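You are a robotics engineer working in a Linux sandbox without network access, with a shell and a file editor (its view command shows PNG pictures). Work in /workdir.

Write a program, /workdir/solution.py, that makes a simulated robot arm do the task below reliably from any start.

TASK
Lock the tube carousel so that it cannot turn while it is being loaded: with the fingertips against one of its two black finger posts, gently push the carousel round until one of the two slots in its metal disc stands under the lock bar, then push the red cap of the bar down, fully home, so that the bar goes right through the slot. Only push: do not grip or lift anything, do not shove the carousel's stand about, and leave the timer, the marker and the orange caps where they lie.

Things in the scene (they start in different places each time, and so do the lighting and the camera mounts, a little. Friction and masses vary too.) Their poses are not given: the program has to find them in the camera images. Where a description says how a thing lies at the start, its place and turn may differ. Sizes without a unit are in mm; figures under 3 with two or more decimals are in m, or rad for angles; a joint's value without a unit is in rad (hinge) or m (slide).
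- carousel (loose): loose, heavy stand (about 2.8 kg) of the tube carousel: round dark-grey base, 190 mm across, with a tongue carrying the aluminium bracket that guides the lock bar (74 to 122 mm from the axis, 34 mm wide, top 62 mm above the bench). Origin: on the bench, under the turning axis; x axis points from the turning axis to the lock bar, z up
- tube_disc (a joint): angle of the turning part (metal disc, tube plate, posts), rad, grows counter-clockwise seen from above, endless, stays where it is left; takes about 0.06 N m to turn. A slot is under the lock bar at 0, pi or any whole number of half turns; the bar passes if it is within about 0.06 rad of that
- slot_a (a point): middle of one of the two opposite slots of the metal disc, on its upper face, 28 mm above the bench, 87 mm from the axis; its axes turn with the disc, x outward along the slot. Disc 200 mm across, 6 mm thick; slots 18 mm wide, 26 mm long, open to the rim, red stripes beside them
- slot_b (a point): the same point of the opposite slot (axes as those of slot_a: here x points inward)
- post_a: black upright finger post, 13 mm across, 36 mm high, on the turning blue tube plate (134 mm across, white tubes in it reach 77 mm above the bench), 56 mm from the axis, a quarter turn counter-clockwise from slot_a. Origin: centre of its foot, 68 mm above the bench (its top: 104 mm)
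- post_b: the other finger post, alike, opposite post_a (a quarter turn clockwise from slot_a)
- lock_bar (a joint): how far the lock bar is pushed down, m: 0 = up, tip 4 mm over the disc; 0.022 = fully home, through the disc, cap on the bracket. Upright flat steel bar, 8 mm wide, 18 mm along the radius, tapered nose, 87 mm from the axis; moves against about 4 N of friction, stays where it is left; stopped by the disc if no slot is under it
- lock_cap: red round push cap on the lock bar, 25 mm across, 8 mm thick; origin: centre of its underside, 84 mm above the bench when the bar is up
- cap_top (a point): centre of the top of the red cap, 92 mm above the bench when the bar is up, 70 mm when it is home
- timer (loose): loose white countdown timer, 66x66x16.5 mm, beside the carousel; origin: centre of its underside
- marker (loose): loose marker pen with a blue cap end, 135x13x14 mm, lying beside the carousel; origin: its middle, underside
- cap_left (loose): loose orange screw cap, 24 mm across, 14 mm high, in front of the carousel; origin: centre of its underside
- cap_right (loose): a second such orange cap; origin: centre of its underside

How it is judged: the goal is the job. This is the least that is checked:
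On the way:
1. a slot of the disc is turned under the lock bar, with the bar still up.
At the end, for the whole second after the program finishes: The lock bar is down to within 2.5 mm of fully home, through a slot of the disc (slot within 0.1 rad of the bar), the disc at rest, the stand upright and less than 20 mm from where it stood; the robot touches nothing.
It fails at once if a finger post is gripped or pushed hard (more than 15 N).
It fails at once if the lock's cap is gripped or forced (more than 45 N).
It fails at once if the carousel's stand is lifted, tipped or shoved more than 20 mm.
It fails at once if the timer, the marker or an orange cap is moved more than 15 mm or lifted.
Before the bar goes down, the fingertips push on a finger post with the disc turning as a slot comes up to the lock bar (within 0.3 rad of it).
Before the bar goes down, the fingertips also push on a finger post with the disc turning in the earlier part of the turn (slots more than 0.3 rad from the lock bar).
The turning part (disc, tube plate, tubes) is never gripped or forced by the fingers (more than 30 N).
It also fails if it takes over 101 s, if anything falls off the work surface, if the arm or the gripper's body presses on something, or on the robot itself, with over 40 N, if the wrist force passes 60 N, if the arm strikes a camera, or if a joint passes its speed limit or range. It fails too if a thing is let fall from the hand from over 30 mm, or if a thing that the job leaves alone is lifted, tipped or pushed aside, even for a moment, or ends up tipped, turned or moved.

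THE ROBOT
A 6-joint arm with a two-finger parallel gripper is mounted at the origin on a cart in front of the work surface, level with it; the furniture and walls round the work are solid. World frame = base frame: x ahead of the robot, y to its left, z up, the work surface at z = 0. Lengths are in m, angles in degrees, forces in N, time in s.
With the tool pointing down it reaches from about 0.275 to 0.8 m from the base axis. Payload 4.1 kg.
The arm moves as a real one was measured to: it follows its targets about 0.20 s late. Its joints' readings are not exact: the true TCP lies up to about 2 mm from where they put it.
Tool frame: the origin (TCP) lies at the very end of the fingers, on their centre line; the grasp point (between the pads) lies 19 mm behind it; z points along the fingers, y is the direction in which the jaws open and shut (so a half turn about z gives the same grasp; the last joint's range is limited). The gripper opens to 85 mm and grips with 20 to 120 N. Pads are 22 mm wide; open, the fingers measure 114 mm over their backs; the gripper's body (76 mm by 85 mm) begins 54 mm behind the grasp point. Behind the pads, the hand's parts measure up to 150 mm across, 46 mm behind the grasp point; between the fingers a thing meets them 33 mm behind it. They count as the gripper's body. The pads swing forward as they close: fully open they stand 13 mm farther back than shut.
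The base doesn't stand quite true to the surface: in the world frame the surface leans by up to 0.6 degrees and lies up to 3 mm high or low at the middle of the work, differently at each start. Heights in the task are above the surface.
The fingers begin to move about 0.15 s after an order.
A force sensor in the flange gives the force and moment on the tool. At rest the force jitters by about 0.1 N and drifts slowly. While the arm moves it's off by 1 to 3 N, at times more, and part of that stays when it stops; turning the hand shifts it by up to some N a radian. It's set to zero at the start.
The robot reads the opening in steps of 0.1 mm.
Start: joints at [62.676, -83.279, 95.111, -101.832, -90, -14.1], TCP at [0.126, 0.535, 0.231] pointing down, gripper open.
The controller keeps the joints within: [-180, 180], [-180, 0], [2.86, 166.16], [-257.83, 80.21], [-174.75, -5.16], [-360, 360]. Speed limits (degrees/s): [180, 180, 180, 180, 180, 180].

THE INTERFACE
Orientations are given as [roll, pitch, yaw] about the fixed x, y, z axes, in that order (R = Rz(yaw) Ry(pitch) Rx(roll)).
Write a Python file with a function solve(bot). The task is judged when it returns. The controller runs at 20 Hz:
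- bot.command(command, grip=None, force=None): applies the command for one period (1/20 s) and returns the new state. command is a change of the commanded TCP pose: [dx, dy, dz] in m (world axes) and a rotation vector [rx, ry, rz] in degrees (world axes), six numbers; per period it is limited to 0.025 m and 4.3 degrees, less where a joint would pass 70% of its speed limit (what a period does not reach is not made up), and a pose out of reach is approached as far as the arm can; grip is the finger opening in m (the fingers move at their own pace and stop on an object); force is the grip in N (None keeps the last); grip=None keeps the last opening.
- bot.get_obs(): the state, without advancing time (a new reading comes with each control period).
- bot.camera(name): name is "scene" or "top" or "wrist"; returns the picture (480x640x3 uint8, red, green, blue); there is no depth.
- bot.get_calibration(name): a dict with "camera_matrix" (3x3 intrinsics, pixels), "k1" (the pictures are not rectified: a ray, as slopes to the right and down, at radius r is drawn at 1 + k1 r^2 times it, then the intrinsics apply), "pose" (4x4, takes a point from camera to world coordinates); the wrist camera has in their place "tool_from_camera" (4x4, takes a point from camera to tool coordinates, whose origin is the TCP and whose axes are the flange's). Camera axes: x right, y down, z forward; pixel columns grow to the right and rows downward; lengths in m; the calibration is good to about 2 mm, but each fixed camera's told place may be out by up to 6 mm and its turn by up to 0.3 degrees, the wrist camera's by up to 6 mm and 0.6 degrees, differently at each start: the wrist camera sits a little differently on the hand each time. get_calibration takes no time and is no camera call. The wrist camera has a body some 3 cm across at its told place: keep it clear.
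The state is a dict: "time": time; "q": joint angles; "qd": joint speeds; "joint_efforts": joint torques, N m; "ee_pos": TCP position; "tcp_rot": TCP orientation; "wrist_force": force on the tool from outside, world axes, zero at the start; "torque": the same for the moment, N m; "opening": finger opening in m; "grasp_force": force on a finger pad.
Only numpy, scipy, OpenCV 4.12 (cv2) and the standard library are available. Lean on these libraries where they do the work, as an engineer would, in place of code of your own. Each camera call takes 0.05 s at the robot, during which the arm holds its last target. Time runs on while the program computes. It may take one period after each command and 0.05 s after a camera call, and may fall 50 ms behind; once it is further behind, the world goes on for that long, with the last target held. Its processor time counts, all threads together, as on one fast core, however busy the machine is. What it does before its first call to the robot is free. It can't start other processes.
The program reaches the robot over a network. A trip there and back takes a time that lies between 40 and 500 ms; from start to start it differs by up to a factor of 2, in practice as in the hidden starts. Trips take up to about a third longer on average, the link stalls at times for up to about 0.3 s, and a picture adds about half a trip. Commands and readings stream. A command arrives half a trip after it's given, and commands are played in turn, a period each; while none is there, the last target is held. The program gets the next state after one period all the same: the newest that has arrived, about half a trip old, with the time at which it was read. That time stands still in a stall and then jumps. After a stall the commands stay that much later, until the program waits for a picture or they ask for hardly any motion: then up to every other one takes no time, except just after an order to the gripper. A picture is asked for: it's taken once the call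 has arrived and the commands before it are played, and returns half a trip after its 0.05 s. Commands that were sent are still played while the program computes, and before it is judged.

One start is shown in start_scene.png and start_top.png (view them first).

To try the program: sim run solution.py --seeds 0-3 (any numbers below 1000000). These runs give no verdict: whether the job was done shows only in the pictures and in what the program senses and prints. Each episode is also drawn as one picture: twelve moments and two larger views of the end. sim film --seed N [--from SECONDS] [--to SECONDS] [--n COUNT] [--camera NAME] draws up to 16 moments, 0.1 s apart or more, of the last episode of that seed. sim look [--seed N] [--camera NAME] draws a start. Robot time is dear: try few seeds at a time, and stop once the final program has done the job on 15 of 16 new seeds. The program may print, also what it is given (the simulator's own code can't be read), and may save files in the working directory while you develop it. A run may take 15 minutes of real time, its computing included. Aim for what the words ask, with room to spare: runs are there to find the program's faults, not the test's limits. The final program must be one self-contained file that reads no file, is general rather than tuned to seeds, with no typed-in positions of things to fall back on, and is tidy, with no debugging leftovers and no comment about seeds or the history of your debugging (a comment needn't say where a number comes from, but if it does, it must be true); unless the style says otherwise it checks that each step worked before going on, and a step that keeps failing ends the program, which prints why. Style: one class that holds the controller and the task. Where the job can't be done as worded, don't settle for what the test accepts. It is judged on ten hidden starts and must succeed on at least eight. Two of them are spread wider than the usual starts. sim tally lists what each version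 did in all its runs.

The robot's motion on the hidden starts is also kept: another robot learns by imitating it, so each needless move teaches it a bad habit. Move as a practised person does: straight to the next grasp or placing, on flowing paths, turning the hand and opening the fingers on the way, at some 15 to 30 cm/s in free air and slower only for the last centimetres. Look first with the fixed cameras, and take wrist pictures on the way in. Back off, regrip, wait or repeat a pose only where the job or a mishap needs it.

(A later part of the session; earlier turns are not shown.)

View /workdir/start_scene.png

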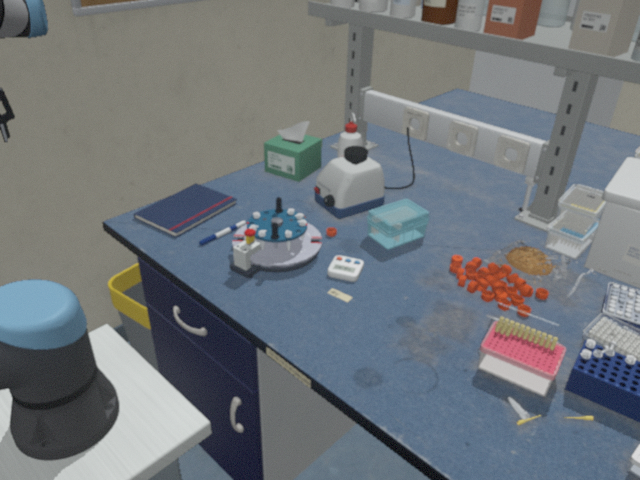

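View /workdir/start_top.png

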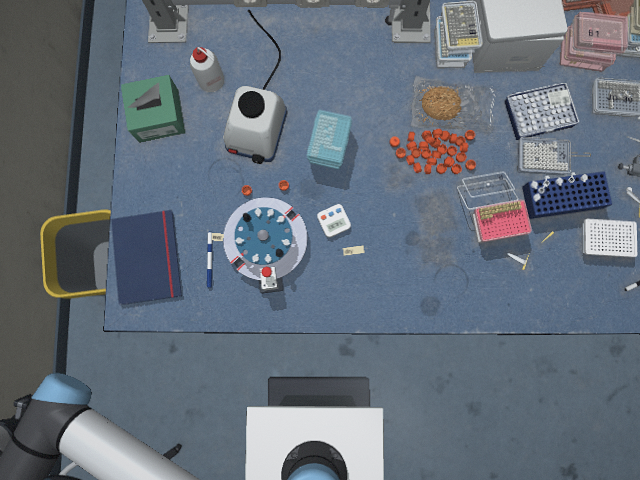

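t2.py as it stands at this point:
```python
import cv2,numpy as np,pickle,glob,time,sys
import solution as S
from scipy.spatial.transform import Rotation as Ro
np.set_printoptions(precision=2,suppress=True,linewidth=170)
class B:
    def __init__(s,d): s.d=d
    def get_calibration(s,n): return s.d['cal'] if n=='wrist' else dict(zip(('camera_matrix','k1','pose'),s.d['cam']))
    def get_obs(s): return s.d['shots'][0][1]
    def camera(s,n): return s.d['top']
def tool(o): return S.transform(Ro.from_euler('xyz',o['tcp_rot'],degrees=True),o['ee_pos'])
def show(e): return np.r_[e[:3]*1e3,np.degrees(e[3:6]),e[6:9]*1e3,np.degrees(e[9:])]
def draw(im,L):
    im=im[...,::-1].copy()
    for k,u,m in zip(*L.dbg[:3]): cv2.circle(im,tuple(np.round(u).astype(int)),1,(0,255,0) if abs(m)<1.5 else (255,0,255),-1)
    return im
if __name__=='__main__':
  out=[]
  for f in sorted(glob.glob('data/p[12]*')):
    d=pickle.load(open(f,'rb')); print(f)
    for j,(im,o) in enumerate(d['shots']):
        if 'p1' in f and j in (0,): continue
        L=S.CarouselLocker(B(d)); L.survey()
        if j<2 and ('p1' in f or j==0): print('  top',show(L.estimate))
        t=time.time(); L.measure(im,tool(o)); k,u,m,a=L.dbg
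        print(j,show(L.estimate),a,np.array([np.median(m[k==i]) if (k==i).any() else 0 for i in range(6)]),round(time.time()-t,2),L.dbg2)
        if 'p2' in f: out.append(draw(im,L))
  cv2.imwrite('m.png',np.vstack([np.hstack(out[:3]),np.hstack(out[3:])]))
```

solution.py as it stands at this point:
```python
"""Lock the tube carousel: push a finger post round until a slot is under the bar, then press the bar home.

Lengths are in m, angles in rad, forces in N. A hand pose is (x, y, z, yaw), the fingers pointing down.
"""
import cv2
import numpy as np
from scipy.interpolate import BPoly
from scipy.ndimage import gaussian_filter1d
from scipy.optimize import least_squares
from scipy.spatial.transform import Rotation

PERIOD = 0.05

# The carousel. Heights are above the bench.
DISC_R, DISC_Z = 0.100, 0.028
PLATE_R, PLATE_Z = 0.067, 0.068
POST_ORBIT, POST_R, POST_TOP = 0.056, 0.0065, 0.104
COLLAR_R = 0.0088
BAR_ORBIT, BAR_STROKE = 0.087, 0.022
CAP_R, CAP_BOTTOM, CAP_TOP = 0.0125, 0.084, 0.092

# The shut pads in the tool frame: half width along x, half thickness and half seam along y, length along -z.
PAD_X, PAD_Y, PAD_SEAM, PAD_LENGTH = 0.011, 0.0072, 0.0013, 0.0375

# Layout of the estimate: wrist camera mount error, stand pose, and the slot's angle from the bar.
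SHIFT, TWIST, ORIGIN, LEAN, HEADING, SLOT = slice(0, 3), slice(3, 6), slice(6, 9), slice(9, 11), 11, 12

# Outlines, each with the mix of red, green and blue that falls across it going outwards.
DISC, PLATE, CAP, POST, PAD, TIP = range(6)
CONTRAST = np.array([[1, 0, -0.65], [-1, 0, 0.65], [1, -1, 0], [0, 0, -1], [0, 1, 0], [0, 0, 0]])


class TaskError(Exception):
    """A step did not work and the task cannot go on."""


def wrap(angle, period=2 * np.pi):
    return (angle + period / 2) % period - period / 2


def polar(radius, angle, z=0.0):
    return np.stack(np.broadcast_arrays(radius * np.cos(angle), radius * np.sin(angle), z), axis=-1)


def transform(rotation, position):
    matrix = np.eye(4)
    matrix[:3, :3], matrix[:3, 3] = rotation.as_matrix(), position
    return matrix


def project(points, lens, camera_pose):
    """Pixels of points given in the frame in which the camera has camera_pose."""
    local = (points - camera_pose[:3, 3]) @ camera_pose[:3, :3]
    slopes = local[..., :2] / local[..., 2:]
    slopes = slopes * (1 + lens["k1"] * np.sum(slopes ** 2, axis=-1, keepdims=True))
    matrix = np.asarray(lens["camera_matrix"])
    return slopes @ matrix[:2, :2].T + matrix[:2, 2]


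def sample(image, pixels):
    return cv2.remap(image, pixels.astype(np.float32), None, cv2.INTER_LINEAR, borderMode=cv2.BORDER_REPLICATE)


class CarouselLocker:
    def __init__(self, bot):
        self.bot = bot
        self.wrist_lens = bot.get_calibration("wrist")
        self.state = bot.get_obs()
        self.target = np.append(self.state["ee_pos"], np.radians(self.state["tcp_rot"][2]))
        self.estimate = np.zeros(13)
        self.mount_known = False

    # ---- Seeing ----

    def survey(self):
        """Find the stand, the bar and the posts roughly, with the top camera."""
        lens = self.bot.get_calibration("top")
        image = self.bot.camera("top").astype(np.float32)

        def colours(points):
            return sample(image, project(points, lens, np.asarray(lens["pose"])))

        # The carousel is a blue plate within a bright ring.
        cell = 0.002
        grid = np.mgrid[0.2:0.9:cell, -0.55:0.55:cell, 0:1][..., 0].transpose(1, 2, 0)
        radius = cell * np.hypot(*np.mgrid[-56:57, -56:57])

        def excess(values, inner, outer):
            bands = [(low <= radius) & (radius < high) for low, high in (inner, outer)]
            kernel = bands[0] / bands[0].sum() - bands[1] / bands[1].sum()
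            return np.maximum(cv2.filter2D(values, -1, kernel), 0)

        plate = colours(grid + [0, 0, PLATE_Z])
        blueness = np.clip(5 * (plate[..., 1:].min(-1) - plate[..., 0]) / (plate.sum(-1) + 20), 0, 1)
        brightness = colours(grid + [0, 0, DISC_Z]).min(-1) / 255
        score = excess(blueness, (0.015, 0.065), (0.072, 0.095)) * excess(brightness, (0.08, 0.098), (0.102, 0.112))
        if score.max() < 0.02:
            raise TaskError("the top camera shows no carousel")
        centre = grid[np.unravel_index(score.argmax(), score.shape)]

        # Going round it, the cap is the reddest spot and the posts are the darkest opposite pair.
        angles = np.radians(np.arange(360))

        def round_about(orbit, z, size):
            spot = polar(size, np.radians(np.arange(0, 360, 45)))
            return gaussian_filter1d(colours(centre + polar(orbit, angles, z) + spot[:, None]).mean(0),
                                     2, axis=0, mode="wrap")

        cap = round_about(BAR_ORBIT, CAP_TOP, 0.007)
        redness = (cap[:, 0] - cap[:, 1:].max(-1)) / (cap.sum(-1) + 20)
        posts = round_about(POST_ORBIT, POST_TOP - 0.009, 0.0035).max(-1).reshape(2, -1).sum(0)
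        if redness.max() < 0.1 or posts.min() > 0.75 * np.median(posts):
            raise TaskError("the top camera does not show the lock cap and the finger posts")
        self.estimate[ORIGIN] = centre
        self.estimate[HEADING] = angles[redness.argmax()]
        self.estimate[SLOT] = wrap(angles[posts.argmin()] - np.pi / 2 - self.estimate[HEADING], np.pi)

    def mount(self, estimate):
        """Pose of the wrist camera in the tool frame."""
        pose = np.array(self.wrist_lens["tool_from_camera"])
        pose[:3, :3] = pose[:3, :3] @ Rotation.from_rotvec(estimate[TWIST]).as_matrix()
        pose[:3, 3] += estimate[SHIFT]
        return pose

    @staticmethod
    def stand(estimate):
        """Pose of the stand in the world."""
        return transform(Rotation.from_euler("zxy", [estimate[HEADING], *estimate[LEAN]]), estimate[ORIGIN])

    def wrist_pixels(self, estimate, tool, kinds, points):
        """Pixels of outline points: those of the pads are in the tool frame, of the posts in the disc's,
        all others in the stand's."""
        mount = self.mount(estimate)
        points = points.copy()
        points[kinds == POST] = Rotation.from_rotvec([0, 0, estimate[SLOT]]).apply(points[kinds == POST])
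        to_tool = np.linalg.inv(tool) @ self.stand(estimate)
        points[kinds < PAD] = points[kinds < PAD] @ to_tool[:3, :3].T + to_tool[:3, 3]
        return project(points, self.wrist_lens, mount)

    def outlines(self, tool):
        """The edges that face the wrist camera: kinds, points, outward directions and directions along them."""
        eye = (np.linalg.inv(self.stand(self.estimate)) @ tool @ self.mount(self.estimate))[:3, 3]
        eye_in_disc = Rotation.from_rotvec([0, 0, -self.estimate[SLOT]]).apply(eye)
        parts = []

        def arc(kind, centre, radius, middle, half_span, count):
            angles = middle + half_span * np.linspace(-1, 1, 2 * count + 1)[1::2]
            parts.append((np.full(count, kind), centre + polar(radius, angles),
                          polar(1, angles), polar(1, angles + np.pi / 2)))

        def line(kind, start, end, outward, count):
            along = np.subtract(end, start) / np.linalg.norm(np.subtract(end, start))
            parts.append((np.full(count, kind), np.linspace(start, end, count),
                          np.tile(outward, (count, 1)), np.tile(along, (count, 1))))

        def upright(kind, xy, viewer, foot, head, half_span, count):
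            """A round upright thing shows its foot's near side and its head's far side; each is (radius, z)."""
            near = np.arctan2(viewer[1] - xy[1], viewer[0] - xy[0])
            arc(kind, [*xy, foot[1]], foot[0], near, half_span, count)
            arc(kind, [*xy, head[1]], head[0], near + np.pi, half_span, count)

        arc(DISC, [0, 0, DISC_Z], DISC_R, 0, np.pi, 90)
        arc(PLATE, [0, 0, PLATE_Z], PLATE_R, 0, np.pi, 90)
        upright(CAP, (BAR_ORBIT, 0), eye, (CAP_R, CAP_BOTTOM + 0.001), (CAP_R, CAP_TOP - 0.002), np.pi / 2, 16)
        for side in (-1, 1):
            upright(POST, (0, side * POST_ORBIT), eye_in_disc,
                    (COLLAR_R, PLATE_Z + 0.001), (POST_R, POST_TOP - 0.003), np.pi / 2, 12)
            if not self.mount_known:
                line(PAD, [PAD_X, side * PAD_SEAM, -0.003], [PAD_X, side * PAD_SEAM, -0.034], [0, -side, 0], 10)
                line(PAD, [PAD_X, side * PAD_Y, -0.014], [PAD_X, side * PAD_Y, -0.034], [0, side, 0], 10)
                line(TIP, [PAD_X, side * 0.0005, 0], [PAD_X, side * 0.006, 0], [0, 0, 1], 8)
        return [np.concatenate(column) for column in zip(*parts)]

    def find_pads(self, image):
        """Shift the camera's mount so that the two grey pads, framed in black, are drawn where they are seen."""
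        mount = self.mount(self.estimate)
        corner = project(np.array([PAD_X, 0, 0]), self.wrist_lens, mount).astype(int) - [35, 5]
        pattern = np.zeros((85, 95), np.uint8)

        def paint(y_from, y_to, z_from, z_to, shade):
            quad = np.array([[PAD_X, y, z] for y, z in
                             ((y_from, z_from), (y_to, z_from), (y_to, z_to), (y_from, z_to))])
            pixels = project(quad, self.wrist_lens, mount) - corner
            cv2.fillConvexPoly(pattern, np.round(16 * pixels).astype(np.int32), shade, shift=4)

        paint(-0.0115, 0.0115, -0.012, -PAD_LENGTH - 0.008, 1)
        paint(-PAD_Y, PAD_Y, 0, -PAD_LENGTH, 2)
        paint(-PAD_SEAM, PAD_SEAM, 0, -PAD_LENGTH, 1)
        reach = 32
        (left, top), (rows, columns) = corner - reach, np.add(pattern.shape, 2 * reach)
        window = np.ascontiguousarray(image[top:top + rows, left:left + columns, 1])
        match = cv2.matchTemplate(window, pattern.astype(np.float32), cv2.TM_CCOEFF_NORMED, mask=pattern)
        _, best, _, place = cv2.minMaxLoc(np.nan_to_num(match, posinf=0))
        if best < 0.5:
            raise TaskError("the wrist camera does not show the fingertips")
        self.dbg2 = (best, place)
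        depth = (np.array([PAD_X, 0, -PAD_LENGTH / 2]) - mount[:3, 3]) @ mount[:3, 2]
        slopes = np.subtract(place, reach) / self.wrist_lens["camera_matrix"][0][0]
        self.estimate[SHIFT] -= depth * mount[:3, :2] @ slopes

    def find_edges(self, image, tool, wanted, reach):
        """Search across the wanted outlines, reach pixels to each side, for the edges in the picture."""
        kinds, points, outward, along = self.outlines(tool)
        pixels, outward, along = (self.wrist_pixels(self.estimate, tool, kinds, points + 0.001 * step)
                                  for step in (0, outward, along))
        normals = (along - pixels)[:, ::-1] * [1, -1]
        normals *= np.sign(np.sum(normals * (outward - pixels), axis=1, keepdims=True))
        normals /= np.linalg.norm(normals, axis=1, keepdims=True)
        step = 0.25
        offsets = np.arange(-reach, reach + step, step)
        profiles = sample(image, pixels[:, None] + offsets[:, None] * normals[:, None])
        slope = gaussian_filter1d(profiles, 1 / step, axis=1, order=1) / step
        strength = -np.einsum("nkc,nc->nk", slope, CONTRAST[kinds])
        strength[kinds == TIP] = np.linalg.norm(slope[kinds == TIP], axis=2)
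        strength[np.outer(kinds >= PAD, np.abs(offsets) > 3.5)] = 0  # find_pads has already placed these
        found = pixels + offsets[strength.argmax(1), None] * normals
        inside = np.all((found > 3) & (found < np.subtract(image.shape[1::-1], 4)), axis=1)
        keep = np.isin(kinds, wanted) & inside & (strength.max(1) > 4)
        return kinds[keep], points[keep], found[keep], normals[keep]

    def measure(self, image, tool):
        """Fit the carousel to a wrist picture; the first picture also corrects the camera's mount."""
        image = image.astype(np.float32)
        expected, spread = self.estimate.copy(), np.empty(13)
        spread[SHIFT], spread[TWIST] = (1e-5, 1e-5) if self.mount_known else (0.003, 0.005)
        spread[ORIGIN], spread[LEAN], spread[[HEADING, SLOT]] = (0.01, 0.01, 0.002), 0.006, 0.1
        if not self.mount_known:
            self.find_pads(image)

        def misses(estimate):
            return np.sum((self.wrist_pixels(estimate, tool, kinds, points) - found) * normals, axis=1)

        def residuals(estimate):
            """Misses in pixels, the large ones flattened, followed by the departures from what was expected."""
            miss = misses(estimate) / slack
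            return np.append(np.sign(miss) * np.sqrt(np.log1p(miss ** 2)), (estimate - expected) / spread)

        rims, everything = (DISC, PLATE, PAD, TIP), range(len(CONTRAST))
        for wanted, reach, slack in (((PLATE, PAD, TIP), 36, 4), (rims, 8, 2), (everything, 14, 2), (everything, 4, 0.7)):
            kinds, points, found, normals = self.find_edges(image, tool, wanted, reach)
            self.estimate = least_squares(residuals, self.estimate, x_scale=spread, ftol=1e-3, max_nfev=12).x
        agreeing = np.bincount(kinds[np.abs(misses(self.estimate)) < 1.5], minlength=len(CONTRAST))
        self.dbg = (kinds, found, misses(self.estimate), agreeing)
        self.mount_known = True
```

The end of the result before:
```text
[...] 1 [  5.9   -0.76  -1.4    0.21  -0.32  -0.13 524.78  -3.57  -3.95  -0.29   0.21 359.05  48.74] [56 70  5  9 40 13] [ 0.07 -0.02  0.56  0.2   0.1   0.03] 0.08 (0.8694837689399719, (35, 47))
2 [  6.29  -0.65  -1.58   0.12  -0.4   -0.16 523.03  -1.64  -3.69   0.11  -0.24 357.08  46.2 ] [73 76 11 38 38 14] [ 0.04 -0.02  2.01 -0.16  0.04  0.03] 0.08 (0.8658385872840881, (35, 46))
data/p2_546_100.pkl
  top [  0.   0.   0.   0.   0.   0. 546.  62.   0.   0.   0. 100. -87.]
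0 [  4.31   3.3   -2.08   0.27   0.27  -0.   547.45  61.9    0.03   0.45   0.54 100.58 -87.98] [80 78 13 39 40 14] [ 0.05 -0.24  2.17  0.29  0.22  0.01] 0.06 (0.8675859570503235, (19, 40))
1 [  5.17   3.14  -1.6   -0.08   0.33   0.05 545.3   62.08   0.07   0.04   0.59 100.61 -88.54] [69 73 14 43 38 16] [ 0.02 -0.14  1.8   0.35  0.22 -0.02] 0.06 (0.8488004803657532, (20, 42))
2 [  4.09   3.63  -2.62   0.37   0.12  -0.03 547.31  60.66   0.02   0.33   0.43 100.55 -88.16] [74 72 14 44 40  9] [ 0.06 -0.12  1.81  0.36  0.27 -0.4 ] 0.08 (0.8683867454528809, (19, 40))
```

```bash
cd /workdir; python3 - <<'E'
s=open('solution.py').read()
s=s.replace('''        """Pose of the stand in the world."""
        return transform(Rotation.from_euler("zxy", [estimate[HEADING], *estimate[LEAN]]), estimate[ORIGIN])''',
'''        """The frame under the turning axis: it leans with the bench but keeps the world's heading."""
        return transform(Rotation.from_euler("xy", estimate[LEAN]), estimate[ORIGIN])

    @staticmethod
    def turn(estimate, kind):
        """Turn about the axis of the part that carries the cap or the posts."""
        return Rotation.from_rotvec([0, 0, estimate[HEADING] + (estimate[SLOT] if kind == POST else 0)])''')
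s=s.replace('''        """Pixels of outline points: those of the pads are in the tool frame, of the posts in the disc's,
        all others in the stand's."""''','''        """Pixels of outline points, each given in the frame of the part that carries it."""''')
s=s.replace('''        points[kinds == POST] = Rotation.from_rotvec([0, 0, estimate[SLOT]]).apply(points[kinds == POST])
''','''        for kind in (CAP, POST):
            points[kinds == kind] = points[kinds == kind] @ self.turn(estimate, kind).as_matrix().T
''')
s=s.replace('''        eye_in_disc = Rotation.from_rotvec([0, 0, -self.estimate[SLOT]]).apply(eye)
''','')
s=s.replace("def upright(kind, xy, viewer, foot, head, half_span, count)","def upright(kind, xy, foot, head, count)")
s=s.replace("            near = np.arc","            viewer = self.turn(self.estimate, kind).inv().apply(eye)\n            near = np.arc")
s=s.replace("near, half_span, count)","near, np.pi / 2, count)").replace("near + np.pi, half_span, count)","near + np.pi, np.pi / 2, count)")
s=s.replace("upright(CAP, (BAR_ORBIT, 0), eye, (CAP_R, CAP_BOTTOM + 0.001), (CAP_R, CAP_TOP - 0.002), np.pi / 2, 16)","upright(CAP, (BAR_ORBIT, 0), *CAP_OUTLINE, 16)")
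s=s.replace("""upright(POST, (0, side * POST_ORBIT), eye_in_disc,
                    (COLLAR_R, PLATE_Z + 0.001), (POST_R, POST_TOP - 0.003), np.pi / 2, 12)""","upright(POST, (0, side * POST_ORBIT), *POST_OUTLINE, 12)")
s=s.replace("COLLAR_R = 0.0088\n","").replace("CAP_R, CAP_BOTTOM, CAP_TOP = 0.0125, 0.084, 0.092\n","""CAP_TOP = 0.092

# Outlines of the rounded parts as a camera above sees them: (radius, height) of the foot and of the head.
CAP_OUTLINE = (0.012, 0.085), (0.012, 0.090)
POST_OUTLINE = (0.0088, 0.069), (0.0065, 0.101)
""")
open('solution.py','w').write(s)
E
cat > t3.py <<'E'
from t2 import *
from scipy.optimize import least_squares
views=[];seeds=[]
for si,f in enumerate(sorted(glob.glob('data/p[12]*'))):
    d=pickle.load(open(f,'rb'))
    for j,(im,o) in enumerate(d['shots']):
        if 'p1' in f and j in (0,3): continue
        L=S.CarouselLocker(B(d)); L.survey(); T=tool(o); L.measure(im,T); L.mount_known=False
        views.append((si,T,L,*L.find_edges(im.astype(np.float32),T,range(6),4)))
        print(si,j,show(L.estimate),L.dbg[3])
    seeds.append(L.estimate.copy())
n=len(seeds); names='capfr capfz caphr caphz postfr postfz posthr posthz plater platez padY seam tipx'.split()
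def adj(k,P,c):
    P=P.copy()
    for kind,o,ol in ((S.CAP,0,S.CAP_OUTLINE),(S.POST,4,S.POST_OUTLINE)):
        for h in (0,1):
            m=(k==kind)&np.isclose(P[:,2],ol[h][1]); ctr=np.c_[np.full(m.sum(),.087),np.zeros(m.sum())] if kind==S.CAP else np.c_[np.zeros(m.sum()),np.sign(P[m,1])*.056]
            P[m,:2]+=(P[m,:2]-ctr)/ol[h][0]*c[o+2*h]; P[m,2]+=c[o+2*h+1]
    m=k==S.PLATE; P[m,:2]*=1+c[8]/.067; P[m,2]+=c[9]
    m=(k==S.PAD)&(abs(P[:,1])>.004); P[m,1]+=np.sign(P[m,1])*c[10]
    m=(k==S.PAD)&(abs(P[:,1])<.004); P[m,1]+=np.sign(P[m,1])*c[11]
    P[k==S.TIP,0]+=c[12]
    return P
sp=np.r_[[.004]*3,[.01]*3,1,1,.003,.01,.01,.1,.1]
def res(x):
    r=[]
    for v,(si,T,L,k,P,u,nn) in enumerate(views):
        T=T.copy(); T[:3,3]+=x[13*n+13+3*v:][:3]
        m=np.sum((L.wrist_pixels(x[13*si:13*si+13],T,k,adj(k,P,x[13*n:]))-u)*nn,1)/.5
        r.append(np.sign(m)*np.sqrt(np.log1p(m*m)))
    for si in range(n):
        e=x[13*si:13*si+13].copy(); e[[6,7,11,12]]-=seeds[si][[6,7,11,12]]; r.append(e/sp)
    r.append(x[13*n:13*n+13]/np.r_[[.003]*12,1e-5]); r.append(x[13*n+13:]/.0002)
    return np.concatenate(r)
x=least_squares(res,np.r_[np.ravel(seeds),np.zeros(13+3*len(views))],x_scale=.001,max_nfev=40).x
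for si in range(n): print(show(x[13*si:13*si+13]))
print(dict(zip(names,np.round(x[13*n:13*n+13]*1e3,2).tolist()))); print(x[13*n+13:].reshape(-1,3).T*1e3)
E
python3 t3.py
```

```text
0 1 [  3.62   3.62  -0.62   0.45   0.15  -0.03 508.9   61.93  -0.18  -0.1    0.69 206.72  67.72] [66 63  0 34 39 16]
0 2 [  3.54   3.59  -0.92   0.52   0.15  -0.04 509.11  61.69  -0.37  -0.19   0.75 201.2   72.81] [58 44  2 31 37 16]
0 4 [  4.41   4.06   0.54  -0.02  -0.03  -0.09 506.02  58.26  -0.48   0.15   0.33 206.75  67.75] [67 78  0 35 38 16]
0 5 [  4.48   4.15   0.5   -0.02  -0.08  -0.1  506.05  57.97  -0.56   0.18   0.35 206.75  67.74] [55 67  0 38 38 15]
1 1 [  5.63  -0.5   -0.29   0.22  -0.09  -0.09 505.28  58.75  -1.43   0.32   0.31 195.56 -78.44] [70 65  0 24 40 13]
1 2 [  5.43  -0.49  -0.23   0.26  -0.08  -0.09 505.3   58.67  -1.73   0.36   0.4  195.61 -78.39] [61 47  0 24 38 16]
1 4 [  5.85   0.17   0.28   0.02  -0.37  -0.2  502.24  58.37  -1.38   0.37   0.11 195.67 -78.33] [65 80  0 40 38 16]
1 5 [  5.97   0.15   0.38  -0.    -0.35  -0.16 502.36  58.52  -1.47   0.39   0.17 195.76 -78.24] [59 68  0 36 38 16]
2 0 [  8.4   -1.96  -5.21   0.14  -0.28  -0.23 525.94  -0.41  -0.58  -0.38  -0.17 356.1   46.81] [76 75 21 48 40 13]
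2 1 [  5.94  -0.71  -1.44   0.21  -0.34  -0.13 524.75  -3.59  -4.2   -0.33   0.2  356.1   46.87] [58 68 20 33 40 13]
2 2 [  6.3   -0.67  -1.6    0.13  -0.4   -0.17 523.01  -1.64  -3.72   0.1   -0.23 356.45  46.83] [75 76 19 38 40 14]
3 0 [  4.29   3.27  -2.03   0.28   0.28   0.01 547.46  61.83  -0.07   0.43   0.53 101.28 -88.67] [81 76 24 40 40 14]
3 1 [  5.19   3.14  -1.65  -0.08   0.33   0.05 545.31  62.1    0.08   0.04   0.58 101.14 -89.03] [71 74 32 44 38 16]
3 2 [  4.1    3.63  -2.62   0.36   0.12  -0.03 547.28  60.68   0.02   0.33   0.42 101.11 -88.71] [76 72 29 44 40  9]
[  1.4    3.84   4.26   0.29   0.21  -0.27 506.97  59.61  -4.62   0.03   0.69 199.17  75.42]
[  4.15  -0.41   2.71   0.11  -0.12  -0.47 503.56  58.64  -4.11   0.58   0.12 195.81 -78.22]
[  4.79  -0.43   0.94   0.13  -0.46  -0.38 523.66  -3.02  -6.76  -0.01  -0.01 356.4   46.76]
[  3.51   3.03   0.28   0.08   0.38  -0.22 545.48  61.15  -2.23   0.39   0.6  101.18 -88.54]
{'capfr': -0.38, 'capfz': 1.45, 'caphr': -0.27, 'caphz': -0.01, 'postfr': 0.32, 'postfz': 0.6, 'posthr': -0.64, 'posthz': 0.27, 'plater': 0.12, 'platez': 0.18, 'padY': -0.37, 'seam': 0.21, 'tipx': -0.0}
[[ 0.14 -0.1   0.11 -0.15  0.03 -0.09  0.14 -0.08 -0.01 -0.07  0.08 -0.1  -0.05  0.15]
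 [-0.12  0.11 -0.04  0.05 -0.08  0.13 -0.04 -0.01  0.06  0.02 -0.08 -0.16  0.05  0.11]
 [ 0.07  0.18 -0.12 -0.11  0.03  0.14 -0.09 -0.06  0.2   0.05 -0.21 -0.02 -0.24  0.28]]
```

```bash
cd /workdir; python3 - <<'E'
s=open('solution.py').read()
s=s.replace("CAP_OUTLINE = (0.012, 0.085), (0.012, 0.090)","CAP_OUTLINE = (0.0116, 0.0864), (0.0117, 0.090)")
s=s.replace("POST_OUTLINE = (0.0088, 0.069), (0.0065, 0.101)","POST_OUTLINE = (0.0091, 0.0696), (0.0059, 0.1013)")
s=s.replace("0.011, 0.0072, 0.0013, 0.0375","0.011, 0.0069, 0.0015, 0.0375")
s=s.replace("from scipy.interpolate import BPoly\n","").replace("import gaussian_filter1d","import convolve1d, gaussian_filter1d")
s=s.replace("\n# Layout of the","""
# Fingertip heights: for the first wrist picture, clear of the posts, and against a post above the tubes.
LOOK_Z, CLEAR_Z, PUSH_Z = 0.160, 0.122, 0.089
RUN_UP = 0.14  # angle behind a post at which the fingertips come down
AIM_SHORT = 0.01  # a push aims this much short, because an overshoot is the harder to put right
ALIGNED = 0.035  # the bar is pressed only if the slot is this near it
TURN_RATE = np.radians(80)

# Layout of the""")
s+='''
    def look(self):
        """Let the hand catch up with its target, and measure the carousel with the wrist camera."""
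        self.hold(0.25)
        image = self.bot.camera("wrist")
        self.state = self.bot.get_obs()
        tool = transform(Rotation.from_euler("xyz", self.state["tcp_rot"], degrees=True), self.state["ee_pos"])
        self.measure(image, tool)

    # ---- Moving ----

    def step(self, pose):
        change = pose - self.target
        self.state = self.bot.command([*change[:3], 0, 0, np.degrees(change[3])], grip=0.0, force=20)
        self.target = pose

    def hold(self, seconds):
        for _ in range(round(seconds / PERIOD)):
            self.step(self.target)

    def plan(self, legs, blend=0.4):
        """Poses, one a period, along legs of (end pose, speed); starts, corners and stops take blend seconds."""
        poses = np.array([self.target] + [pose for pose, _ in legs])
        change = np.diff(poses, axis=0)
        durations = np.maximum(np.linalg.norm(change[:, :3], axis=1) / [speed for _, speed in legs],
                               np.abs(change[:, 3]) / TURN_RATE)
        arrivals = np.append(0, np.cumsum(durations))
        half = round(blend / 2 / PERIOD)
        times = PERIOD * np.arange(2 - half, np.ceil(arrivals[-1] / PERIOD) + half)
        path = np.column_stack([np.interp(times, arrivals, column) for column in poses.T])
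        window = np.hanning(2 * half + 1)
        return convolve1d(path, window / window.sum(), axis=0, mode="nearest")

    def move(self, legs, blend=0.4):
        for pose in self.plan(legs, blend):
            self.step(pose)

    def hand_pose(self, point, yaw):
        """The hand's pose with the fingertips at a point in the stand's frame, at the yaw nearest to its present one."""
        position = (self.stand(self.estimate) @ np.append(point, 1))[:3]
        return np.append(position, self.target[3] + wrap(yaw - self.target[3]))

    def behind_post(self, side, slot, z, orbit=POST_ORBIT):
        """The pose that has the pads' edge against the post farther from the bar, with the slot at a given angle.

        side is the sign of the slot's angle from the bar. The hand faces the way the post is to go, which puts
        the wrist camera ahead of it, over the disc.
        """
        yaw = self.estimate[HEADING] + slot
        return self.hand_pose(polar(orbit, yaw + side * np.pi / 2, z) - polar(PAD_X + POST_R, yaw), yaw)
'''
open('solution.py','w').write(s)
E
cat > dev1.txt <<'E'

import pickle
class Rec:
    def __init__(s,bot): s.b=bot; s.log=[]; s.pics=[]; s.L=None
    def get_calibration(s,n): return s.b.get_calibration(n)
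    def get_obs(s): return s.b.get_obs()
    def camera(s,n):
        im=s.b.camera(n); s.pics.append((n,im,s.b.get_obs(),len(s.log))); return im
    def command(s,*a,**k):
        o=s.b.command(*a,**k); s.log.append((np.array(a[0]),o)); return o
def show(e): return np.r_[e[:3]*1e3,np.degrees(e[3:6]),e[6:9]*1e3,np.degrees(e[9:])]
E
cat > exp1.txt <<'E'
def solve(bot):
    np.set_printoptions(precision=2,suppress=True,linewidth=170)
    R=Rec(bot); L=CarouselLocker(R); L.survey(); print(show(L.estimate)); name=f"{int(L.estimate[6]*1000)}_{int(np.degrees(L.estimate[11]))}"
    th=L.estimate[SLOT]; s=np.sign(th)
    L.move([(L.behind_post(s,th+s*RUN_UP,LOOK_Z,.04),.28)],.8); L.look(); print(show(L.estimate),L.dbg[3])
    th=L.estimate[SLOT]
    legs=[(L.behind_post(s,th+s*RUN_UP,CLEAR_Z),.15),(L.behind_post(s,th+s*RUN_UP,PUSH_Z),.1),(L.behind_post(s,th-s*.04,PUSH_Z),.025)]
    legs+=[(L.behind_post(s,a,PUSH_Z),.06) for a in np.linspace(th-s*.04,s*AIM_SHORT,30)[1:]]
    L.move(legs); L.estimate[SLOT]=0; L.look(); print(show(L.estimate),L.dbg[3],'short by',s*L.estimate[SLOT])
    if abs(L.estimate[SLOT])<.07:
        h=L.estimate[HEADING]; cap=lambda z:L.hand_pose(polar(BAR_ORBIT,h,z),h)
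        L.move([(L.behind_post(s,s*.1,CLEAR_Z),.12),(cap(.115),.18),(cap(.102),.08),(cap(.078),.015)]); L.hold(.7)
        print('cap top',cap(CAP_TOP))
        f0=L.state['wrist_force'][2]
        for i in range(24):
            L.step(L.target-[0,0,.0006,0]); L.hold(.5)
            if L.state['wrist_force'][2]-f0>9: break
        L.hold(.5)
        L.move([(cap(.13),.15)]); L.hold(.5)
    pickle.dump(dict(log=R.log,pics=R.pics,cal={n:bot.get_calibration(n) for n in ('top','wrist')},est=L.estimate),open(f'data/e1_{name}.pkl','wb'))
E
cat solution.py dev1.txt exp1.txt > exp1.py; sim run exp1.py --seeds 10-11
```

```text
seed 10: ran (22.12 s, 0.05 s of it while the program computed)
  peaks (forces smoothed over 0.04 s; joint_speed as a share of its limit): {'wrist_N': 26.5, 'joint_speed': 0.3}
  printed:
    [  0.   0.   0.   0.   0.   0. 546.  62.   0.   0.   0. 100. -87.]
    [  2.9    3.7   -0.09   0.3    0.19  -0.04 546.59  60.97  -2.07   0.48   0.42 101.02 -88.56] [79 74 32 47 40 14]
    [  2.9    3.7   -0.09   0.3    0.19  -0.04 545.63  61.22  -1.44   0.44   0.7  101.39  -1.41] [51 63 32 46  0  0] short by 0.02464591976360937
    cap top [0.53 0.15 0.09 1.77]
seed 11: ran (21.05 s, 0.12 s of it while the program computed)
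  peaks (forces smoothed over 0.04 s; joint_speed as a share of its limit): {'wrist_N': 17.11, 'joint_speed': 0.35}
  printed:
    [  0.   0.   0.   0.   0.   0. 516.  -4.   0.   0.   0. 357.  47.]
    [  6.6   -1.13  -1.8    0.13  -0.32  -0.04 524.77  -2.04  -3.64  -0.22  -0.19 356.07  46.78] [75 74 32 48 40 15]
    [  6.6   -1.13  -1.8    0.13  -0.32  -0.04 525.11  -3.19  -3.64  -0.3    0.14 355.32   0.42] [42 41 31 34  0  0] short by 0.007286245722284119
    cap top [ 0.61 -0.01  0.09 -0.08]
seed 10 drawn, picture: /workdir/pics/film_7_10.png
seed 11 drawn, picture: /workdir/pics/film_7_11.png
2 run
```

```bash
cd /workdir; cat > t4.py <<'E'
import pickle,glob,numpy as np,cv2
np.set_printoptions(precision=2,suppress=True,linewidth=170)
out=[]
for f in sorted(glob.glob('data/e1*')):
    d=pickle.load(open(f,'rb')); print(f,d['est'][8]*1e3)
    out.append(np.hstack([p[1][...,::-1] for p in d['pics'][1:]]))
    i0=d['pics'][2][3]; z=0.2313; last=None
    for i,(c,o) in enumerate(d['log']):
        z+=c[2]
        if i>i0+20 and ((i<i0+100 and i%2==0) or i%6==0): print(i,round(o['time'],2),round(z*1e3,2),round(o['ee_pos'][2]*1e3,2),o['wrist_force'],round(o['grasp_force'],1))
cv2.imwrite('m.png',np.vstack(out))
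E
python3 t4.py
```

View /workdir/m.png

View /workdir/pics/film_7_10.png

```text
data/e1_516_357.pkl -3.6440010434984957
134 8.48 107.01 115.28 [-1.17  2.03 -0.08] 0.0
136 8.57 101.19 115.21 [-1.8   0.94 -0.07] 0.0
138 8.68 97.32 114.56 [-1.9   1.24  0.31] 0.0
140 8.78 95.48 113.66 [-1.43  1.47  0.74] 0.0
142 8.88 93.98 112.19 [-0.34  0.31  1.11] 0.0
144 8.94 92.48 110.32 [-1.42  0.45  0.7 ] 0.0
146 9.07 90.98 104.53 [-1.18  0.79  0.18] 0.0
148 9.16 89.48 101.02 [-1.    0.64  0.45] 0.0
150 9.28 87.98 97.41 [-1.36  1.12  0.75] 0.0
152 9.37 86.48 95.51 [-1.6  1.5  1.1] 0.0
154 9.47 84.98 93.64 [-1.7   1.61  0.42] 0.0
156 9.57 83.48 92.06 [-1.59  1.41  0.43] 0.0
158 9.68 81.98 90.44 [-2.02  1.58  4.39] 1.7
160 9.78 80.48 89.28 [-2.56  2.4   4.78] 1.8
162 9.85 78.98 88.16 [-2.9   2.02  5.1 ] 1.8
164 9.94 77.48 86.79 [-3.28  1.86  5.03] 1.8
166 10.07 76.0 84.9 [-2.92  2.05  4.61] 1.8
168 10.17 74.79 83.41 [-2.37  1.42  5.11] 1.8
170 10.24 74.24 82.3 [-2.02  1.74  5.19] 1.8
172 10.36 74.16 80.55 [-1.6   1.89  4.92] 1.8
174 10.47 74.16 78.78 [-1.88  2.36  4.14] 1.8
176 10.57 74.16 77.43 [-1.64  2.11  3.86] 1.8
178 10.66 74.16 76.22 [-1.74  1.66  3.91] 1.8
180 10.73 74.16 75.46 [-1.29  1.3   3.69] 1.7
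182 10.87 74.16 74.75 [-1.66  1.36  3.92] 1.7
184 10.97 74.16 74.57 [-1.54  1.09  3.95] 1.7
186 11.07 74.16 74.49 [-1.46  1.52  4.  ] 1.7
188 11.17 73.56 74.47 [-1.44  1.06  3.71] 1.7
190 11.22 73.56 74.47 [-1.56  1.11  4.01] 1.7
192 11.3 73.56 74.44 [-1.37  0.95  3.89] 1.7
194 11.45 73.56 74.46 [-1.26  1.05  4.11] 1.7
196 11.57 73.56 74.22 [-1.28  1.01  3.74] 1.7
198 11.67 72.96 74.02 [-1.4   1.38  3.42] 1.7
200 11.76 72.96 73.92 [-1.24  1.22  4.17] 1.7
202 11.86 72.96 73.89 [-1.82  1.37  4.03] 1.7
204 11.92 72.96 73.89 [-1.36  1.2   3.91] 1.7
206 12.07 72.96 73.79 [-1.26  1.32  3.99] 1.7
208 12.18 72.96 73.5 [-1.67  1.33  4.1 ] 1.7
210 12.28 72.36 73.36 [-1.79  1.16  3.69] 1.7
216 12.57 72.36 73.25 [-1.38  1.28  3.92] 1.7
222 12.88 71.76 72.72 [-1.54  1.24  3.65] 1.7
228 13.11 71.76 72.65 [-1.26  1.39  3.88] 1.7
234 13.47 71.16 72.11 [-1.81  1.66  3.7 ] 1.7
240 13.77 71.16 71.88 [-1.73  1.57  3.5 ] 1.7
246 14.04 70.56 71.47 [-1.68  1.61  3.51] 1.7
252 14.38 70.56 71.1 [-1.96  1.35  3.4 ] 1.7
258 14.68 69.96 70.86 [-1.77  1.54  4.1 ] 1.7
264 14.93 69.36 70.5 [-1.82  1.73  4.24] 1.7
270 15.11 69.36 70.3 [-1.77  1.58  4.1 ] 1.7
276 15.57 68.76 69.76 [-1.64  1.68  4.01] 1.7
282 15.87 68.76 69.64 [-1.73  1.77  4.13] 1.7
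288 16.17 68.16 69.12 [-1.75  1.69  3.9 ] 1.7
294 16.48 68.16 68.99 [-1.98  1.44  3.66] 1.7
300 16.7 67.56 68.59 [-1.7   1.74  4.47] 2.0
306 17.05 67.56 68.47 [-3.01  1.94  7.42] 3.5
312 17.38 66.96 68.38 [-4.44  2.06 10.57] 5.1
318 17.68 66.96 68.25 [-5.59  2.14 14.8 ] 7.3
324 17.98 66.96 68.23 [-6.33  2.27 16.25] 8.1
330 18.27 68.45 68.22 [-6.32  2.61 16.38] 8.1
336 18.52 104.43 68.21 [-6.32  2.12 16.29] 8.1
342 18.83 126.16 73.03 [-1.55  1.43  0.53] 0.0
348 19.18 126.16 102.58 [-0.6   1.34  0.86] 0.0
data/e1_546_100.pkl -1.4350731141486182
150 9.88 112.8 109.31 [-0.7  -1.24  0.48] 0.0
152 9.97 107.54 114.67 [ 0.46 -1.47  0.58] 0.0
154 10.07 102.31 117.0 [-0.34 -1.65 -0.04] 0.0
156 10.18 99.62 117.63 [ 0.07 -1.21  0.21] 0.0
158 10.29 98.06 117.34 [-0.36 -0.78  0.64] 0.0
160 10.37 96.56 116.9 [ 0.85 -1.18 -0.14] 0.0
162 10.47 95.06 116.18 [ 0.14 -2.18 -0.19] 0.0
164 10.54 93.56 115.3 [-0.12 -1.33 -0.55] 0.0
166 10.56 92.06 114.99 [-0.44 -1.85  0.14] 0.0
168 10.66 90.56 112.29 [-0.47 -1.02  0.46] 0.0
170 10.89 89.06 103.54 [-0.71 -0.96  0.64] 0.0
172 10.99 87.56 100.76 [-0.29 -0.65  0.92] 0.0
174 11.07 86.06 99.17 [-0.97 -0.86 -0.05] 0.0
176 11.12 84.56 98.07 [-0.25 -0.77  0.66] 0.0
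178 11.12 83.06 98.07 [-0.25 -0.77  0.66] 0.0
180 11.38 81.56 94.3 [-1.41 -0.75  3.44] 1.7
182 11.45 80.06 93.21 [-1.14 -1.01  3.34] 1.8
184 11.55 78.65 91.7 [-0.95 -0.63  3.85] 1.8
186 11.62 77.73 90.68 [-0.68 -1.18  4.23] 1.7
188 11.72 77.45 89.74 [-1.03 -1.16  4.1 ] 1.7
190 11.88 77.44 87.91 [-1.36 -0.95  3.97] 1.7
192 11.99 77.44 86.41 [-0.95 -1.21  3.51] 1.8
194 12.09 77.44 84.94 [-0.66 -0.94  4.05] 1.8
196 12.15 77.44 84.09 [-0.51 -0.84  4.07] 1.8
198 12.25 77.44 82.6 [-1.04 -1.3   4.25] 1.8
200 12.32 77.44 81.45 [-0.72 -1.27  4.04] 1.8
202 12.43 77.44 80.05 [-0.6  -1.71  4.63] 1.8
204 12.57 76.84 78.55 [-1.04 -1.21  3.8 ] 1.7
206 12.68 76.84 77.99 [-0.7  -1.42  3.97] 1.7
208 12.78 76.84 77.81 [-0.64 -1.27  4.21] 1.7
210 12.89 76.84 77.75 [-0.58 -1.25  4.14] 1.7
212 12.96 76.84 77.74 [-0.39 -1.11  4.16] 1.7
214 12.96 76.84 77.74 [-0.39 -1.11  4.16] 1.7
216 13.18 76.24 77.61 [-0.89 -1.23  4.34] 1.7
218 13.28 76.24 77.32 [-0.49 -1.15  4.14] 1.7
220 13.38 76.24 77.23 [-0.66 -1.16  3.94] 1.7
222 13.47 76.24 77.14 [-0.49 -1.25  3.67] 1.7
224 13.56 76.24 77.11 [-0.73 -1.14  3.85] 1.7
226 13.66 75.64 77.1 [-0.64 -1.16  4.3 ] 1.7
228 13.79 75.64 76.82 [-0.62 -1.17  3.82] 1.7
234 14.06 75.64 76.53 [-0.52 -1.52  4.15] 1.7
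240 14.39 75.04 76.1 [-0.77 -0.97  4.3 ] 1.7
246 14.67 75.04 75.92 [-1.06 -1.4   4.14] 1.7
252 14.97 74.44 75.47 [-0.83 -0.87  3.89] 1.7
258 15.21 74.44 75.31 [-0.98 -1.06  3.65] 1.7
264 15.57 73.84 74.79 [-0.85 -0.95  3.2 ] 1.7
270 15.79 73.24 74.71 [-0.59 -1.15  3.61] 1.7
276 16.18 73.24 74.26 [-1.   -1.27  3.2 ] 1.7
282 16.48 72.64 74.11 [-1.15 -0.85  3.22] 1.7
288 16.75 72.64 73.64 [-0.77 -1.36  3.5 ] 1.7
294 17.06 72.04 73.36 [-1.19 -0.9   3.99] 1.7
300 17.34 72.04 72.96 [-1.52 -1.34  4.05] 2.0
306 17.68 71.44 72.78 [-3.16 -1.31  9.18] 4.4
312 17.95 71.44 72.75 [-3.77 -1.51 10.77] 5.3
318 18.23 70.84 72.63 [-4.94 -1.72 14.97] 7.3
324 18.58 70.84 72.58 [-6.26 -1.5  18.04] 8.8
330 18.87 70.84 72.43 [-8.72 -1.96 24.22] 12.0
336 19.18 72.33 72.42 [-9.11 -2.41 25.09] 12.4
342 19.49 108.29 72.39 [-9.34 -1.87 25.28] 12.4
348 19.75 129.44 72.47 [-8.33 -2.02 21.02] 10.5
354 20.07 129.44 90.65 [-0.65 -0.13 -1.29] 0.0
```

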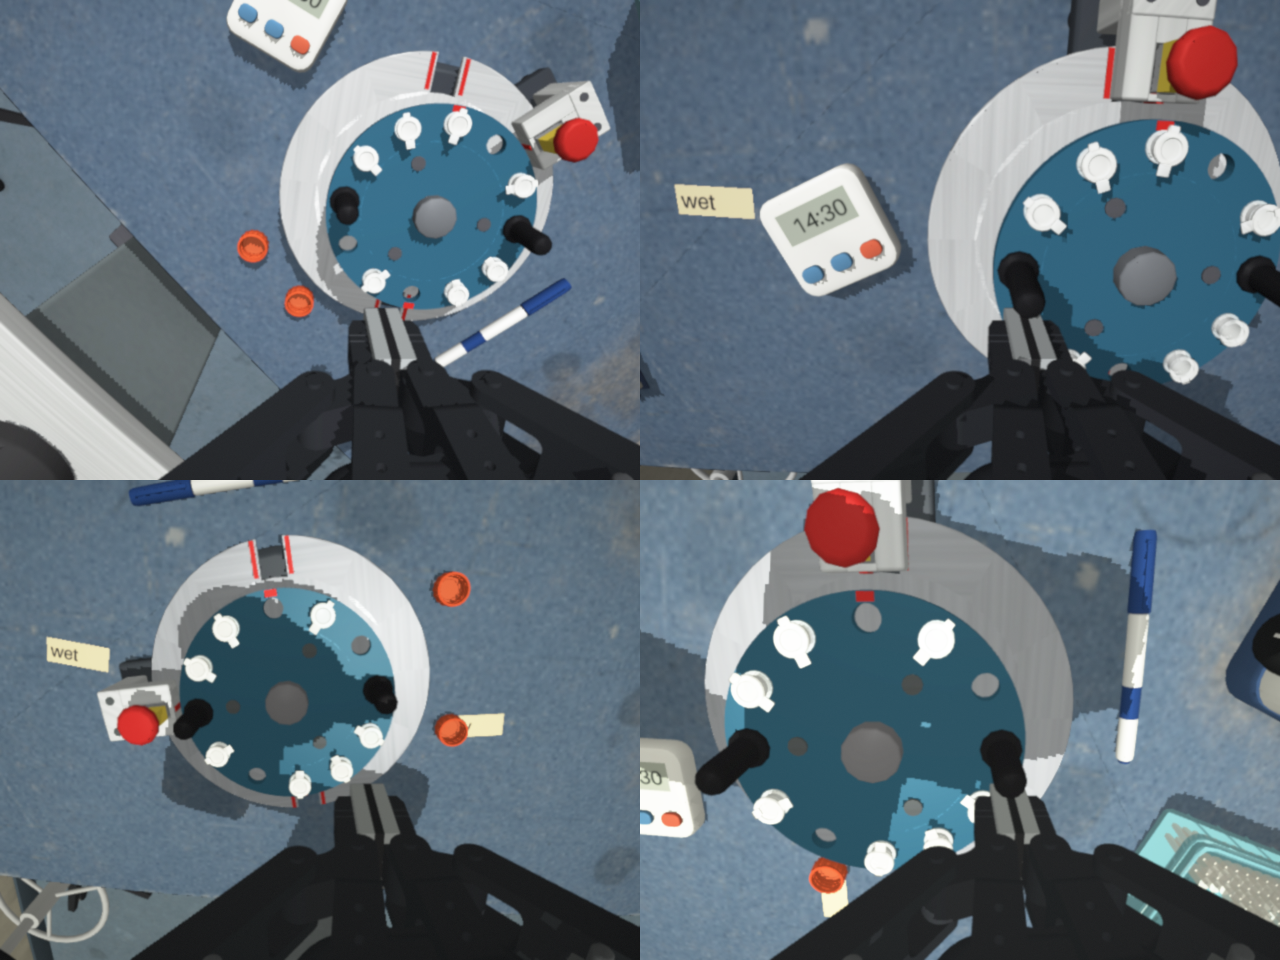

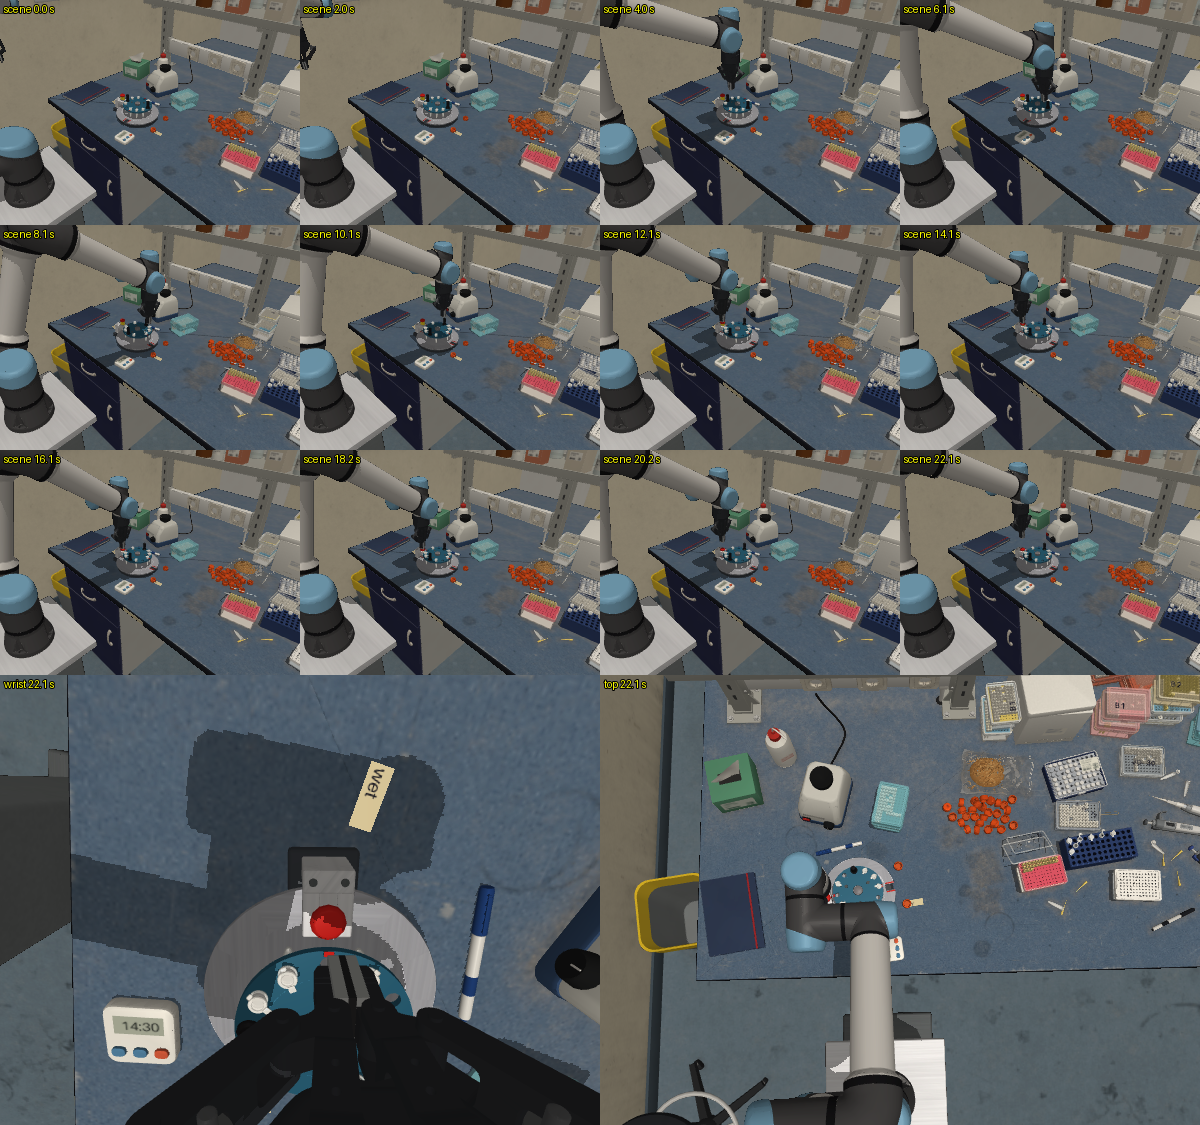

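```bash
cd /workdir; cat > t5.py <<'E'
from t2 import *
from scipy.optimize import least_squares
views=[];seeds=[];truth={}
fs=sorted(glob.glob('data/p[12]*'))
for si,f in enumerate(fs):
    d=pickle.load(open(f,'rb'))
    sh=[(im,o,0) for j,(im,o) in enumerate(d['shots']) if not('p1' in f and j in (0,3))]
    if 'p2' in f:
        e=pickle.load(open(f.replace('p2','e1'),'rb')); sh+=[(p[1],p[2],i) for i,p in enumerate(e['pics'][1:])]
        truth[si]={2:.0686,3:.07296}[si]
        for c,o in e['log'][e['pics'][1][3]:e['pics'][2][3]+20:3]: print(round(o['grasp_force'],1),end=' ')
        print()
    for im,o,moved in sh:
        if moved: L2=L; L=S.CarouselLocker(B(d)); L.estimate=L2.estimate.copy(); L.estimate[12]=0; L.mount_known=True
        else: L=S.CarouselLocker(B(d)); L.survey()
        T=tool(o); L.measure(im,T); L.mount_known=bool(moved)
        views.append((si,T,L,moved,*L.find_edges(im.astype(np.float32),T,range(6),4)))
        if not moved: last=L.estimate.copy()
    seeds.append(last)
n=len(seeds)
def adj(k,P,c):
    P=P.copy()
    m=(k==S.PAD)&(abs(P[:,1])>.004); P[m,1]+=np.sign(P[m,1])*c[0]
    m=(k==S.PAD)&(abs(P[:,1])<.004); P[m,1]+=np.sign(P[m,1])*c[1]
    P[k==S.TIP,2]+=c[2]; P[k>=S.PAD,0]+=c[3]
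    return P
sp=np.r_[[.004]*3,[.01]*3,1,1,.003,.01,.01,.1,.1]
def est(x,v):
    si,moved=views[v][0],views[v][3]; e=x[13*si:13*si+13].copy()
    if moved: e[12]=x[13*n+4+si]
    T=views[v][1].copy(); T[:3,3]+=x[13*n+8+3*v:][:3]
    return e,T
def res(x):
    r=[]
    for v,(si,T,L,moved,k,P,u,nn) in enumerate(views):
        m=np.sum((L.wrist_pixels(*est(x,v),k,adj(k,P,x[13*n:]))-u)*nn,1)/.5
        r.append(np.sign(m)*np.sqrt(np.log1p(m*m)))
    for si in range(n):
        e=x[13*si:13*si+13].copy()
        if si in truth: r.append([((S.CarouselLocker.stand(e)@np.r_[S.polar(.087,e[11],.07),1])[2]-truth[si])/.0002])
        e[[6,7,11,12]]-=seeds[si][[6,7,11,12]]; r.append(e/sp)
    r.append(x[13*n:13*n+8]/np.r_[[.005]*3,1e-5,[1]*4]); r.append(x[13*n+8:]/.0002)
    return np.concatenate(r)
x=least_squares(res,np.r_[np.ravel(seeds),np.zeros(8+3*len(views))],x_scale=.001,max_nfev=40).x
for si in range(n): print(show(x[13*si:13*si+13]))
print(x[13*n:13*n+8]*1e3)
for v in range(len(views)):
    if views[v][3]:
        e,T=est(x,v); 
        for s in (1,-1): print('post in tool',(np.linalg.inv(T)@S.CarouselLocker.stand(e)@np.r_[S.polar(.056,e[11]+e[12]+s*np.pi/2,.095),1])[:3]*1e3)
E
python3 t5.py
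```

```text
0.0 0.0 0.0 0.0 0.0 0.0 0.0 0.0 0.0 0.0 0.0 0.7 0.6 0.6 0.6 0.6 0.5 0.5 0.5 0.2 0.0 0.0 0.0 
0.0 0.0 0.0 0.0 0.0 0.0 0.0 0.0 0.0 0.0 0.0 0.0 0.0 0.7 0.6 0.6 0.6 0.6 0.6 0.6 0.6 0.5 0.5 0.5 0.5 0.5 0.0 0.0 
[  1.29   3.93  -0.3    0.31   0.19  -0.23 506.92  59.65   0.08   0.04   0.73 206.78  67.77]
[  4.11  -0.27  -1.86   0.11  -0.14  -0.38 503.54  58.73   0.64   0.58   0.15 195.76 -78.26]
[  5.06  -0.02  -4.15   0.16  -0.58  -0.07 523.61  -3.01  -1.53  -0.04   0.   355.92  46.9 ]
[  3.14   3.1   -4.14   0.15   0.37  -0.24 545.64  60.97   2.32   0.37   0.6  101.31 -88.66]
[ -0.09   0.01  -4.68  -0.     0.    -0.    -6.13 -19.13]
post in tool [17.98  1.32 -8.49]
post in tool [ 15.69 113.29  -8.54]
post in tool [  17.84 -112.46  -11.76]
post in tool [ 17.46  -0.46 -10.77]
```

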